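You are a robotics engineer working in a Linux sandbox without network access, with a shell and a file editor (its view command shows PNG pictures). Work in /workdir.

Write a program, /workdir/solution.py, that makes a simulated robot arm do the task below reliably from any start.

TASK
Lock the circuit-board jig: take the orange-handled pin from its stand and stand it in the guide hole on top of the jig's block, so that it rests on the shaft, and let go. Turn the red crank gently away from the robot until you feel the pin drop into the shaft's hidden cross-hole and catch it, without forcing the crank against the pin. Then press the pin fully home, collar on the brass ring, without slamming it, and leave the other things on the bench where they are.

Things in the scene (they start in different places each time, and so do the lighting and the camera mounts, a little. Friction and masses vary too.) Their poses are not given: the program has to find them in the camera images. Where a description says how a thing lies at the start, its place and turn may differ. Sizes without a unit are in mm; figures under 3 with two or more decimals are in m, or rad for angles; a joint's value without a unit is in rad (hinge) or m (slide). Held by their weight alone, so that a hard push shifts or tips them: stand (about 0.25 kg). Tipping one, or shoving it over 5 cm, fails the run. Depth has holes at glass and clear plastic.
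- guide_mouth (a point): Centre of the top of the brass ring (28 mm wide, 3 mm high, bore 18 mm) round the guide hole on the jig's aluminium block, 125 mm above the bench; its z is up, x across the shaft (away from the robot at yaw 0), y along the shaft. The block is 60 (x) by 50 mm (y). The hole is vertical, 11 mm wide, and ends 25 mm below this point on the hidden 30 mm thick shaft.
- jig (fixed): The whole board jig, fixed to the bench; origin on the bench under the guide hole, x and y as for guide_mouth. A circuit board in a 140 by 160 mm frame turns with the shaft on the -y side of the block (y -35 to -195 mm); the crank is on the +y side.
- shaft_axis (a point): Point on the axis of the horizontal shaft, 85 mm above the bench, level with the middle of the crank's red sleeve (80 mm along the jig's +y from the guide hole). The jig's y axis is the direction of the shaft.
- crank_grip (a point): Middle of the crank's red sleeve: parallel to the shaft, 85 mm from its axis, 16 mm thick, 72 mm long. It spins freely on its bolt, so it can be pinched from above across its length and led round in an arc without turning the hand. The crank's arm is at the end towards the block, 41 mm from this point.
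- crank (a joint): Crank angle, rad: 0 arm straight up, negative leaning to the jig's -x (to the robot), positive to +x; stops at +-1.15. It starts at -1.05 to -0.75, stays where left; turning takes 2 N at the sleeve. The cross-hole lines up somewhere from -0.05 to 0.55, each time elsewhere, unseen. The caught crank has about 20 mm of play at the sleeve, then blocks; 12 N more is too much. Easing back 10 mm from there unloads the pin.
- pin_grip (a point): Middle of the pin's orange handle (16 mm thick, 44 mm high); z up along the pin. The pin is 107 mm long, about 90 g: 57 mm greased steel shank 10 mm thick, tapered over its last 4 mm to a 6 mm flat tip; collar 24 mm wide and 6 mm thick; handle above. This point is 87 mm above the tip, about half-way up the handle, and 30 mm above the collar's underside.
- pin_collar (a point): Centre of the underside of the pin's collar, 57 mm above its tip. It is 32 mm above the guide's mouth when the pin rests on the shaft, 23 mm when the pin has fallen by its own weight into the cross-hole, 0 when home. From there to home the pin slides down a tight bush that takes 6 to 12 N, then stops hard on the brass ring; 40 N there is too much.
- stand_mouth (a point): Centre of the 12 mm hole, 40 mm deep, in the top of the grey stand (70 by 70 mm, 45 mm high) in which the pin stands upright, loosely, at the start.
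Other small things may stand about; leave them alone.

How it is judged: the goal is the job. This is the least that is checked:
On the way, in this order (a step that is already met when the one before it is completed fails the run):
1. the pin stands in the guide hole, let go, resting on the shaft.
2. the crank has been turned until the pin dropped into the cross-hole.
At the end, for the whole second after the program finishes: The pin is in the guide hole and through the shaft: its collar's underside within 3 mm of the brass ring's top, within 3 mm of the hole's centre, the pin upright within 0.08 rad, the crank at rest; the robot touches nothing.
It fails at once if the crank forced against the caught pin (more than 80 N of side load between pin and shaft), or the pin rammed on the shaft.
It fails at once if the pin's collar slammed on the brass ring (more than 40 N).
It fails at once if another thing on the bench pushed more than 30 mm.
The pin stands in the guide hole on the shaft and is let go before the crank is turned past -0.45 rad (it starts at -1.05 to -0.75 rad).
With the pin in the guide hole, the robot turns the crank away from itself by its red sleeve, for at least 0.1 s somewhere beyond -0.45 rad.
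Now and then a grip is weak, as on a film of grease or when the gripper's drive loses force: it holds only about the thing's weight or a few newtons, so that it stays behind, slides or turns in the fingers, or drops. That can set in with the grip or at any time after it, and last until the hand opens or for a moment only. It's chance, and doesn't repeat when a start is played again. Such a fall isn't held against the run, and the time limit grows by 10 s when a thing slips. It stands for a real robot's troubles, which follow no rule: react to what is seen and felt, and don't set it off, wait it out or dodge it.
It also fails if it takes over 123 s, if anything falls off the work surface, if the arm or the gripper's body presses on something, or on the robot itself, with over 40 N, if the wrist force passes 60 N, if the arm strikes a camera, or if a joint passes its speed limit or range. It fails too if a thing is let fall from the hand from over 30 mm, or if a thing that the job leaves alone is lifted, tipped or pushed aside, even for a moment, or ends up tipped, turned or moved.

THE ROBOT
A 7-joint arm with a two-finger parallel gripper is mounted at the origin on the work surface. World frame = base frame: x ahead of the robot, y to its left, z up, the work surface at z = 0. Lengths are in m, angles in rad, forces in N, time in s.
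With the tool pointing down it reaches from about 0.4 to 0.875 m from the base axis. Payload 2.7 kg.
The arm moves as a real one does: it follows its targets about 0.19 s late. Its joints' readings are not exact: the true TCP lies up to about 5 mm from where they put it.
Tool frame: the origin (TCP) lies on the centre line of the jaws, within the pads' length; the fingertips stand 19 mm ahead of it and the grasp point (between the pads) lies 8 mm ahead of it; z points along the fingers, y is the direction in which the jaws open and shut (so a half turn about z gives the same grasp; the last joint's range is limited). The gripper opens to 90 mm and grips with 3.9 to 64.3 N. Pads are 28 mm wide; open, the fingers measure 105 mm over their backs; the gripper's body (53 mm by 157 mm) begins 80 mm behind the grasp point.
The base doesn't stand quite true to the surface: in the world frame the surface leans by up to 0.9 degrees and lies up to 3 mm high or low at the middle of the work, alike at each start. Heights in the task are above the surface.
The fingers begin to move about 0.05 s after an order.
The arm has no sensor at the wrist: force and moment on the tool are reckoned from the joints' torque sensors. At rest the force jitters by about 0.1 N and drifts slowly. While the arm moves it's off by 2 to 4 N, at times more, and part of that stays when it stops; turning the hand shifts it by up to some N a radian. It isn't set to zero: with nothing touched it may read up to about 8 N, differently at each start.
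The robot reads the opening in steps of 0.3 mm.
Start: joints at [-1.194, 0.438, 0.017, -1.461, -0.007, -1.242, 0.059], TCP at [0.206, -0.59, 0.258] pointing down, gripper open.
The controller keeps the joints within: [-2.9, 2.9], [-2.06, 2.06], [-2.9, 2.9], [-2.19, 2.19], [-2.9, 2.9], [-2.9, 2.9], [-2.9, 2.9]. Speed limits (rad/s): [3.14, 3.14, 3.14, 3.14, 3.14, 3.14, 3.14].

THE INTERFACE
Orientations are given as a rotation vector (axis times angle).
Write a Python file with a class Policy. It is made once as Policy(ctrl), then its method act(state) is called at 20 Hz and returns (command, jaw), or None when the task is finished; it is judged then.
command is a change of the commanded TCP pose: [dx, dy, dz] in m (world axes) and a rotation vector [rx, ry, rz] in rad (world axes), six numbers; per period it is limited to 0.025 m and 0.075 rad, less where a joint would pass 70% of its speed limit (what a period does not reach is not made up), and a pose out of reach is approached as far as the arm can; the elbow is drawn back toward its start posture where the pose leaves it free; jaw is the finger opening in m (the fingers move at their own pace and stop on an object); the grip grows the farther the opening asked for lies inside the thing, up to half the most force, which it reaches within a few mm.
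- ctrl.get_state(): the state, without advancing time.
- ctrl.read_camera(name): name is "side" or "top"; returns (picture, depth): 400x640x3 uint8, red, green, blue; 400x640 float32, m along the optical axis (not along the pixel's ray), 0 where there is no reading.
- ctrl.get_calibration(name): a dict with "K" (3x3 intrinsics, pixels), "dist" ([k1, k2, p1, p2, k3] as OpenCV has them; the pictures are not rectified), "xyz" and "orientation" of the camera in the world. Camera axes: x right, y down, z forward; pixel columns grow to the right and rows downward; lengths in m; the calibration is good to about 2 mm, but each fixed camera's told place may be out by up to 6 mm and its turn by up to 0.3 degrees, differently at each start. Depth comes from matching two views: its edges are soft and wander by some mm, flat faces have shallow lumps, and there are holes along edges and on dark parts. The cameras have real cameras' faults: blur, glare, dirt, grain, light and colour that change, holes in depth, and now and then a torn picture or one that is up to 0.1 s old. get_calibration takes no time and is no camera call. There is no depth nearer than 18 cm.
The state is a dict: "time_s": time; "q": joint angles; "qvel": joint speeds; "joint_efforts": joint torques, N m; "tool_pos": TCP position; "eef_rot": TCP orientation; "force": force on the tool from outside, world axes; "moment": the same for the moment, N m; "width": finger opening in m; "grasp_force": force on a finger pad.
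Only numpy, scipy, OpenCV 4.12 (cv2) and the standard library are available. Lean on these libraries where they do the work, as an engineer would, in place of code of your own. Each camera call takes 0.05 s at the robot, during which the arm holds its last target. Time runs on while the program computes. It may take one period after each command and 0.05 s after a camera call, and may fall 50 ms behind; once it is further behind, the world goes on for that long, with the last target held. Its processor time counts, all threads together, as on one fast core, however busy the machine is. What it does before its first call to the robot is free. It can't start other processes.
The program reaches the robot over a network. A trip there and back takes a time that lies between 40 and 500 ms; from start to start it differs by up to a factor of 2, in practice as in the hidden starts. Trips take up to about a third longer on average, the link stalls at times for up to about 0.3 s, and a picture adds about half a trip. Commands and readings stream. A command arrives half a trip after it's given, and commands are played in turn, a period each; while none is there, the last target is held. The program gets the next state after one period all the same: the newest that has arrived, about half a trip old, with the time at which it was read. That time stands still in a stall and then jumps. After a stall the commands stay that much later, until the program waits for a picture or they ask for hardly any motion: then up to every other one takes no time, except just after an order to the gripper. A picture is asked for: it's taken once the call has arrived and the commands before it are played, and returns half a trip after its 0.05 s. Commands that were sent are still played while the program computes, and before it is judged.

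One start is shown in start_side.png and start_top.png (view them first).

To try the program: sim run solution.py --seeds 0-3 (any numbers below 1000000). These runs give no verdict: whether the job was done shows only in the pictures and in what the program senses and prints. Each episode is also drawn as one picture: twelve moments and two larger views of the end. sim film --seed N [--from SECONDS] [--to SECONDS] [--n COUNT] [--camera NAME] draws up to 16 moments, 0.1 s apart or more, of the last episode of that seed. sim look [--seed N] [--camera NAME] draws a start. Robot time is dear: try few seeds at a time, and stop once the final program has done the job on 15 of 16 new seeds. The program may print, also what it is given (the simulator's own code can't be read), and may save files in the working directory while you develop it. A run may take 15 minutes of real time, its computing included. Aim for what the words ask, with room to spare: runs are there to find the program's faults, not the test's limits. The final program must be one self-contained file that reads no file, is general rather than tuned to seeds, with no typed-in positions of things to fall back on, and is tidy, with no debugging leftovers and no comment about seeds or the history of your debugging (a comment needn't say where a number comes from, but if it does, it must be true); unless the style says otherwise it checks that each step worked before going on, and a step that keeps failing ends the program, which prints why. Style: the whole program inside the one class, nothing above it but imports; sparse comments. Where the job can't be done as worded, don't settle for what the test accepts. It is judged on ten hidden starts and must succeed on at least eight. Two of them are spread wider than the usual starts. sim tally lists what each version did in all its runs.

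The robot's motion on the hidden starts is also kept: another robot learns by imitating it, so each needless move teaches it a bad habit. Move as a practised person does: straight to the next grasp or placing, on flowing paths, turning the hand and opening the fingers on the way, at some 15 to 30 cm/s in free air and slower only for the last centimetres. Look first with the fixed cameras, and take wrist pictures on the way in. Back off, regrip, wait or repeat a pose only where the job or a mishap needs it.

View /workdir/start_side.png

View /workdir/start_top.png

```bash
cd /workdir; ls -la; sim --help; sim run --help; sim film --help; sim look --help; nproc; python3 -c "import matplotlib; print(1)"
```

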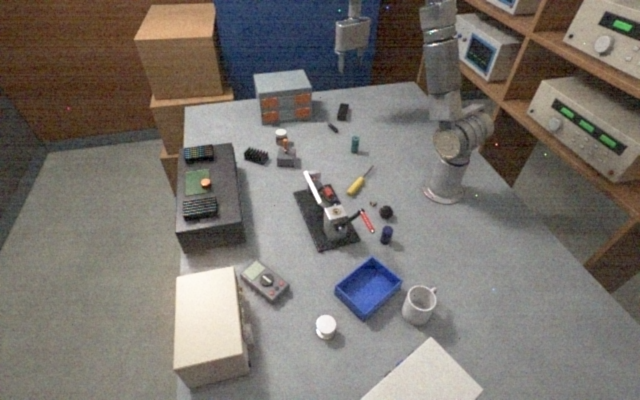

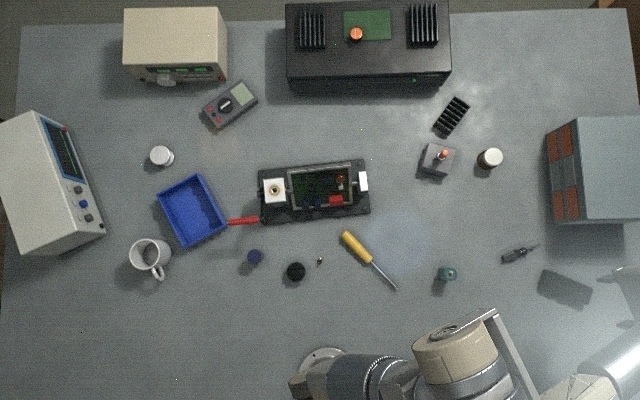

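```text
total 876
drwxr-xr-x  3 agent agent   4096 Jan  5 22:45 .
drwxr-xr-x 23 root  root    4096 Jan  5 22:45 ..
drwxr-xr-x  2 agent agent   4096 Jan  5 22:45 pics
-rw-r--r--  1 agent agent 372831 Jan  1  1970 start_side.png
-rw-r--r--  1 agent agent 504161 Jan  1  1970 start_top.png
usage: sim [-h] {run,look,film,tally} ...

positional arguments:
  {run,look,film,tally}

options:
  -h, --help            show this help message and exit
usage: sim run [-h] [--seeds SEEDS] [--film] program

positional arguments:
  program

options:
  -h, --help     show this help message and exit
  --seeds SEEDS
  --film
usage: sim film [-h] [--seed SEED] [--from START] [--to STOP] [--n N]
                [--camera CAMERA]

options:
  -h, --help       show this help message and exit
  --seed SEED
  --from START
  --to STOP
  --n N
  --camera CAMERA
usage: sim look [-h] [--seed SEED] [--camera CAMERA]

options:
  -h, --help       show this help message and exit
  --seed SEED
  --camera CAMERA
4
Traceback (most recent call last):
  File "<string>", line 1, in <module>
    import matplotlib; print(1)
    ^^^^^^^^^^^^^^^^^
ModuleNotFoundError: No module named 'matplotlib'
```

```bash
cd /workdir; mkdir -p data; cat > probe.py <<'E'
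import numpy as np, pickle, os, time
class Policy:
    def __init__(s, ctrl):
        s.c=ctrl
    def act(s, st):
        d={'st':st}
        for n in ('top','side'):
            d[n+'_cal']=s.c.get_calibration(n)
            d[n]=[]
            for i in range(3):
                d[n].append(s.c.read_camera(n)); print(s.c.get_state()['time_s'])
        fn='data/%d.pkl'%int(abs(d['top_cal']['xyz'][0])*1e7)
        pickle.dump(d,open(fn,'wb'))
        print(fn,st,d['top_cal'],d['side_cal'])
        return None
E
time sim run probe.py --seeds 0-7; ls data pics
```

```text
seed 0: ran (3.3 s)
  peaks (forces smoothed over 0.04 s; joint_speed as a share of its limit): {'wrist_N': 0.02, 'joint_speed': 0.0}
  printed:
    0.2417
    0.5917
    0.9
    1.25
    1.5417
    1.9
    data/3066041.pkl {'time_s': 0.0, 'q': array([-1.19390025,  0.43926402,  0.01657189, -1.46225502, -0.00727217,
           -1.24180582,  0.05850821]), 'qvel': array([-0.00090883, -0.00024872, -0.00050603, -0.00036245,  0.00018781,
            0.00147022,  0.00047372]), 'joint_efforts': array([ -2.5863315 , -40.54236382,  -3.31201688,  14.6933066 ,
            -1.61390819,   0.70175173,   0.1754486 ]), 'tool_pos': array([ 0.2058583 , -0.58971952,  0.25661954]), 'eef_rot': array([-2.56054613e+00,  1.81844333e+00,  2.08347085e-03]), 'force': array([ 2.7311182 ,  3.40404932, -5.58407824]), 'moment': array([ 0.56086278, -0.19799655,  0.15222204]), 'grasp_force': 0.0, 'width': 0.08969999999999999} {'K': array([[485. ,   0. , 310.5],
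           [  0. , 485. , 179. ],
           [  0. ,   0. ,   1. ]]), 'dist': array([ 0.16, -0.22,  0.  ,  0.  ,  0.  ]), 'xyz': array([0.30660413, 0.01748201, 1.28199133]), 'orientation': array([-2.12625395,  2.14117435, -0.18837413])} {'K': array([[352.73333333,   0.        , 319.5       ],
           [  0.        , 352.73333333, 199.5       ],
           [  0.        ,   0.        ,   1.        ]]), 'dist': array([-0.05,  0.06,  0.  ,  0.  ,  0.  ]), 'xyz': array([0.70060562, 0.81657075, 0.89707102]), 'orientation': array([-0.30447061, -2.7853359 ,  1.19139402])}
seed 1: ran (3.35 s)
  peaks (forces smoothed over 0.04 s; joint_speed as a share of its limit): {'wrist_N': 0.02, 'joint_speed': 0.0}
  printed:
    0.2417
    0.5917
    0.9333
    1.275
    1.6083
    1.9417
    data/2889883.pkl {'time_s': 0.0, 'q': array([-1.19389497,  0.43926885,  0.01656454, -1.46226027, -0.00727068,
           -1.24179188,  0.05849779]), 'qvel': array([-7.83216494e-04,  7.02866119e-05,  1.13282771e-03,  3.80668521e-04,
            2.95639952e-04,  8.18194031e-04,  7.19814754e-04]), 'joint_efforts': array([ 8.43384855e-01, -3.86544467e+01, -6.89831768e-01,  1.08536078e+01,
           -3.15632733e-01, -5.58583109e-01,  1.01077148e-03]), 'tool_pos': array([ 0.20585848, -0.58972099,  0.2566146 ]), 'eef_rot': array([-2.56055670e+00,  1.81843429e+00,  2.07973821e-03]), 'force': array([-2.85218458e-03, -4.56075329e+00, -1.47542559e+00]), 'moment': array([ 0.0085473 , -0.00182131, -0.01566645]), 'grasp_force': 0.0, 'width': 0.08969999999999999} {'K': array([[485. ,   0. , 310.5],
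           [  0. , 485. , 179. ],
           [  0. ,   0. ,   1. ]]), 'dist': array([ 0.16, -0.22,  0.  ,  0.  ,  0.  ]), 'xyz': array([0.2889883 , 0.02810161, 1.30293517]), 'orientation': array([-2.10554547,  2.14825514, -0.19129997])} {'K': array([[352.73333333,   0.        , 319.5       ],
           [  0.        , 352.73333333, 199.5       ],
           [  0.        ,   0.        ,   1.        ]]), 'dist': array([-0.05,  0.06,  0.  ,  0.  ,  0.  ]), 'xyz': array([0.70009702, 0.83093192, 0.91145477]), 'orientation': array([-0.37349085, -2.79552583,  1.19055587])}
seed 2: ran (3.98 s)
  peaks (forces smoothed over 0.04 s; joint_speed as a share of its limit): {'wrist_N': 0.02, 'joint_speed': 0.0}
  printed:
    0.3
    0.7417
    1.175
    1.7167
    2.075
    2.5167
    data/3003898.pkl {'time_s': 0.0, 'q': array([-1.19388788,  0.43926903,  0.01656793, -1.46225552, -0.00727642,
           -1.24178765,  0.05850131]), 'qvel': array([ 0.00048564,  0.00041302,  0.00072016, -0.00098868,  0.0001896 ,
            0.00037989,  0.00045429]), 'joint_efforts': array([  0.10182939, -40.26069372,  -1.38358938,  13.29840234,
            -1.06295407,  -0.12629536,   0.04219123]), 'tool_pos': array([ 0.20586434, -0.58972304,  0.25661654]), 'eef_rot': array([-2.56057100e+00,  1.81842812e+00,  2.07132320e-03]), 'force': array([-0.22069504, -0.65629537, -5.14221448]), 'moment': array([ 0.12047838, -0.38744259,  0.04249052]), 'grasp_force': 0.0, 'width': 0.08969999999999999} {'K': array([[485. ,   0. , 310.5],
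           [  0. , 485. , 179. ],
           [  0. ,   0. ,   1. ]]), 'dist': array([ 0.16, -0.22,  0.  ,  0.  ,  0.  ]), 'xyz': array([0.30038988, 0.04506884, 1.30826626]), 'orientation': array([-2.15990528,  2.12389708, -0.21787896])} {'K': array([[352.73333333,   0.        , 319.5       ],
           [  0.        , 352.73333333, 199.5       ],
           [  0.        ,   0.        ,   1.        ]]), 'dist': array([-0.05,  0.06,  0.  ,  0.  ,  0.  ]), 'xyz': array([0.69625678, 0.83491188, 0.93318277]), 'orientation': array([-0.29236029, -2.81202815,  1.18321005])}
seed 3: ran (3.4 s)
  peaks (forces smoothed over 0.04 s; joint_speed as a share of its limit): {'wrist_N': 0.02, 'joint_speed': 0.0}
  printed:
    0.2667
    0.6083
    0.9167
    1.3167
    1.6417
    2.0
    data/3134145.pkl {'time_s': 0.0, 'q': array([-1.19389299,  0.43926808,  0.01656266, -1.46225611, -0.00726359,
           -1.24179466,  0.05850297]), 'qvel': array([ 3.72567862e-05,  5.82548758e-04,  3.58578395e-05, -7.88682259e-04,
           -2.26566972e-04, -3.56492163e-04,  3.42265811e-04]), 'joint_efforts': array([ -1.54608934, -35.71401931,  -2.23473438,  10.5162269 ,
            -0.82413433,  -0.07340506,   0.10994688]), 'tool_pos': array([ 0.20586087, -0.58972087,  0.25661657]), 'eef_rot': array([-2.56054699e+00,  1.81844130e+00,  2.07199181e-03]), 'force': array([2.00670304, 0.86547798, 1.89363109]), 'moment': array([-0.02415165, -0.14132883,  0.08172376]), 'grasp_force': 0.0, 'width': 0.08969999999999999} {'K': array([[485. ,   0. , 310.5],
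           [  0. , 485. , 179. ],
           [  0. ,   0. ,   1. ]]), 'dist': array([ 0.16, -0.22,  0.  ,  0.  ,  0.  ]), 'xyz': array([0.31341456, 0.02827275, 1.30928234]), 'orientation': array([-2.16720139,  2.1180549 , -0.15087702])} {'K': array([[352.73333333,   0.        , 319.5       ],
           [  0.        , 352.73333333, 199.5       ],
           [  0.        ,   0.        ,   1.        ]]), 'dist': array([-0.05,  0.06,  0.  ,  0.  ,  0.  ]), 'xyz': array([0.68014884, 0.84042647, 0.89760618]), 'orientation': array([-0.30536125, -2.77589953,  1.23402616])}
seed 4: ran (3.79 s)
  peaks (forces smoothed over 0.04 s; joint_speed as a share of its limit): {'wrist_N': 0.02, 'joint_speed': 0.0}
  printed:
    0.2917
    0.65
    1.075
    1.5
    1.9417
    2.3667
    data/2900265.pkl {'time_s': 0.0, 'q': array([-1.19389373,  0.43926907,  0.01656644, -1.46225189, -0.00726958,
           -1.24179501,  0.05849153]), 'qvel': array([-2.98192509e-04, -2.74424925e-04, -1.88981638e-04, -1.59860236e-04,
            1.02884207e-04, -5.90384500e-06,  3.40038618e-04]), 'joint_efforts': array([  3.42549361, -37.7584745 ,   1.99535334,  12.30993877,
             1.03867515,   0.25792696,   0.25134679]), 'tool_pos': array([ 0.20586162, -0.58972297,  0.25661778]), 'eef_rot': array([-2.56056563e+00,  1.81842366e+00,  2.07150022e-03]), 'force': array([-5.98490039, -1.29521614, -1.35357134]), 'moment': array([-0.23347452,  0.8399476 ,  0.27064178]), 'grasp_force': 0.0, 'width': 0.08969999999999999} {'K': array([[485. ,   0. , 310.5],
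           [  0. , 485. , 179. ],
           [  0. ,   0. ,   1. ]]), 'dist': array([ 0.16, -0.22,  0.  ,  0.  ,  0.  ]), 'xyz': array([0.29002656, 0.01500634, 1.30635886]), 'orientation': array([-2.13258768,  2.10940399, -0.18051907])} {'K': array([[352.73333333,   0.        , 319.5       ],
           [  0.        , 352.73333333, 199.5       ],
           [  0.        ,   0.        ,   1.        ]]), 'dist': array([-0.05,  0.06,  0.  ,  0.  ,  0.  ]), 'xyz': array([0.71565381, 0.80382154, 0.92613989]), 'orientation': array([-0.38780602, -2.77105862,  1.17098466])}
seed 5: ran (3.98 s)
  peaks (forces smoothed over 0.04 s; joint_speed as a share of its limit): {'wrist_N': 0.02, 'joint_speed': 0.0}
  printed:
    0.45
    0.875
    1.2917
    1.675
    2.1083
    2.5333
    data/2989882.pkl {'time_s': 0.0, 'q': array([-1.19389259,  0.43926348,  0.01656507, -1.46226416, -0.00726858,
           -1.24180164,  0.05848993]), 'qvel': array([-0.00047116, -0.00065441,  0.00046659, -0.00037584,  0.00015207,
           -0.00091723, -0.000158  ]), 'joint_efforts': array([  1.10166534, -37.08313459,  -0.13445418,   9.64166004,
             0.05973805,  -1.64026206,  -0.41678792]), 'tool_pos': array([ 0.20585891, -0.58971573,  0.25661625]), 'eef_rot': array([-2.56056080e+00,  1.81841781e+00,  2.08897122e-03]), 'force': array([ 0.01138912, -3.72456298, -1.0058042 ]), 'moment': array([-1.30967102,  0.11781342, -0.44059437]), 'grasp_force': 0.0, 'width': 0.08969999999999999} {'K': array([[485. ,   0. , 310.5],
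           [  0. , 485. , 179. ],
           [  0. ,   0. ,   1. ]]), 'dist': array([ 0.16, -0.22,  0.  ,  0.  ,  0.  ]), 'xyz': array([0.29898826, 0.03992471, 1.29402254]), 'orientation': array([-2.12687469,  2.1582566 , -0.20090135])} {'K': array([[352.73333333,   0.        , 319.5       ],
           [  0.        , 352.73333333, 199.5       ],
           [  0.        ,   0.        ,   1.        ]]), 'dist': array([-0.05,  0.06,  0.  ,  0.  ,  0.  ]), 'xyz': array([0.68309389, 0.82763303, 0.91681842]), 'orientation': array([-0.35718764, -2.79633053,  1.21109373])}
seed 6: ran (4.49 s)
  peaks (forces smoothed over 0.04 s; joint_speed as a share of its limit): {'wrist_N': 0.02, 'joint_speed': 0.0}
  printed:
    0.3417
    0.9
    1.5333
    2.0167
    2.5417
    3.025
    data/3261417.pkl {'time_s': 0.0, 'q': array([-1.19390072,  0.43926261,  0.01656488, -1.46225838, -0.00727817,
           -1.24178856,  0.05849905]), 'qvel': array([ 6.79530053e-06, -3.41670810e-04, -6.87411647e-05, -9.63224527e-05,
           -5.17333203e-05, -5.83847275e-05,  4.21386835e-04]), 'joint_efforts': array([  0.256372  , -36.59847962,  -0.41048449,  13.39770404,
            -1.10240965,   1.47206554,  -0.80006236]), 'tool_pos': array([ 0.205854  , -0.58972484,  0.25661956]), 'eef_rot': array([-2.56056264e+00,  1.81844676e+00,  2.07037069e-03]), 'force': array([-1.0150355 ,  5.11555264,  0.4169053 ]), 'moment': array([ 0.78202381,  0.22136579, -0.80263969]), 'grasp_force': 0.0, 'width': 0.08969999999999999} {'K': array([[485. ,   0. , 310.5],
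           [  0. , 485. , 179. ],
           [  0. ,   0. ,   1. ]]), 'dist': array([ 0.16, -0.22,  0.  ,  0.  ,  0.  ]), 'xyz': array([0.32614176, 0.01393253, 1.29663169]), 'orientation': array([-2.15623342,  2.12824946, -0.17268528])} {'K': array([[352.73333333,   0.        , 319.5       ],
           [  0.        , 352.73333333, 199.5       ],
           [  0.        ,   0.        ,   1.        ]]), 'dist': array([-0.05,  0.06,  0.  ,  0.  ,  0.  ]), 'xyz': array([0.70068829, 0.81716254, 0.91033185]), 'orientation': array([-0.32802382, -2.76711044,  1.20432323])}
seed 7: ran (3.38 s)
  peaks (forces smoothed over 0.04 s; joint_speed as a share of its limit): {'wrist_N': 0.02, 'joint_speed': 0.0}
  printed:
    0.2917
    0.5917
    0.9167
    1.25
    1.65
    2.0
    data/2858681.pkl {'time_s': 0.0, 'q': array([-1.19389879,  0.43926925,  0.01656376, -1.46226618, -0.00726954,
           -1.24179993,  0.05849878]), 'qvel': array([-1.09478951e-05,  1.82431792e-04,  9.10298968e-04, -8.54744926e-04,
            8.99730315e-05,  5.02224101e-04,  1.83645150e-05]), 'joint_efforts': array([  0.1010312 , -37.12468847,  -1.22015841,   9.89080945,
            -0.49950315,  -0.9556338 ,  -0.14073356]), 'tool_pos': array([ 0.20585412, -0.58971692,  0.25661192]), 'eef_rot': array([-2.56054464e+00,  1.81843696e+00,  2.09822124e-03]), 'force': array([ 1.19058412, -3.48294188,  0.16619514]), 'moment': array([-0.41024425, -0.14319348, -0.15305184]), 'grasp_force': 0.0, 'width': 0.08969999999999999} {'K': array([[485. ,   0. , 310.5],
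           [  0. , 485. , 179. ],
           [  0. ,   0. ,   1. ]]), 'dist': array([ 0.16, -0.22,  0.  ,  0.  ,  0.  ]), 'xyz': array([0.28586815, 0.01863873, 1.28695605]), 'orientation': array([-2.14998044,  2.08903254, -0.18347596])} {'K': array([[352.73333333,   0.        , 319.5       ],
           [  0.        , 352.73333333, 199.5       ],
           [  0.        ,   0.        ,   1.        ]]), 'dist': array([-0.05,  0.06,  0.  ,  0.  ,  0.  ]), 'xyz': array([0.68205813, 0.81235704, 0.9174195 ]), 'orientation': array([-0.38488772, -2.81278104,  1.15977821])}
8 run
data:
2858681.pkl
2889883.pkl
2900265.pkl
2989882.pkl
3003898.pkl
3066041.pkl
3134145.pkl
3261417.pkl

pics:

real	0m19.928s
user	0m0.029s
sys	0m0.010s
```

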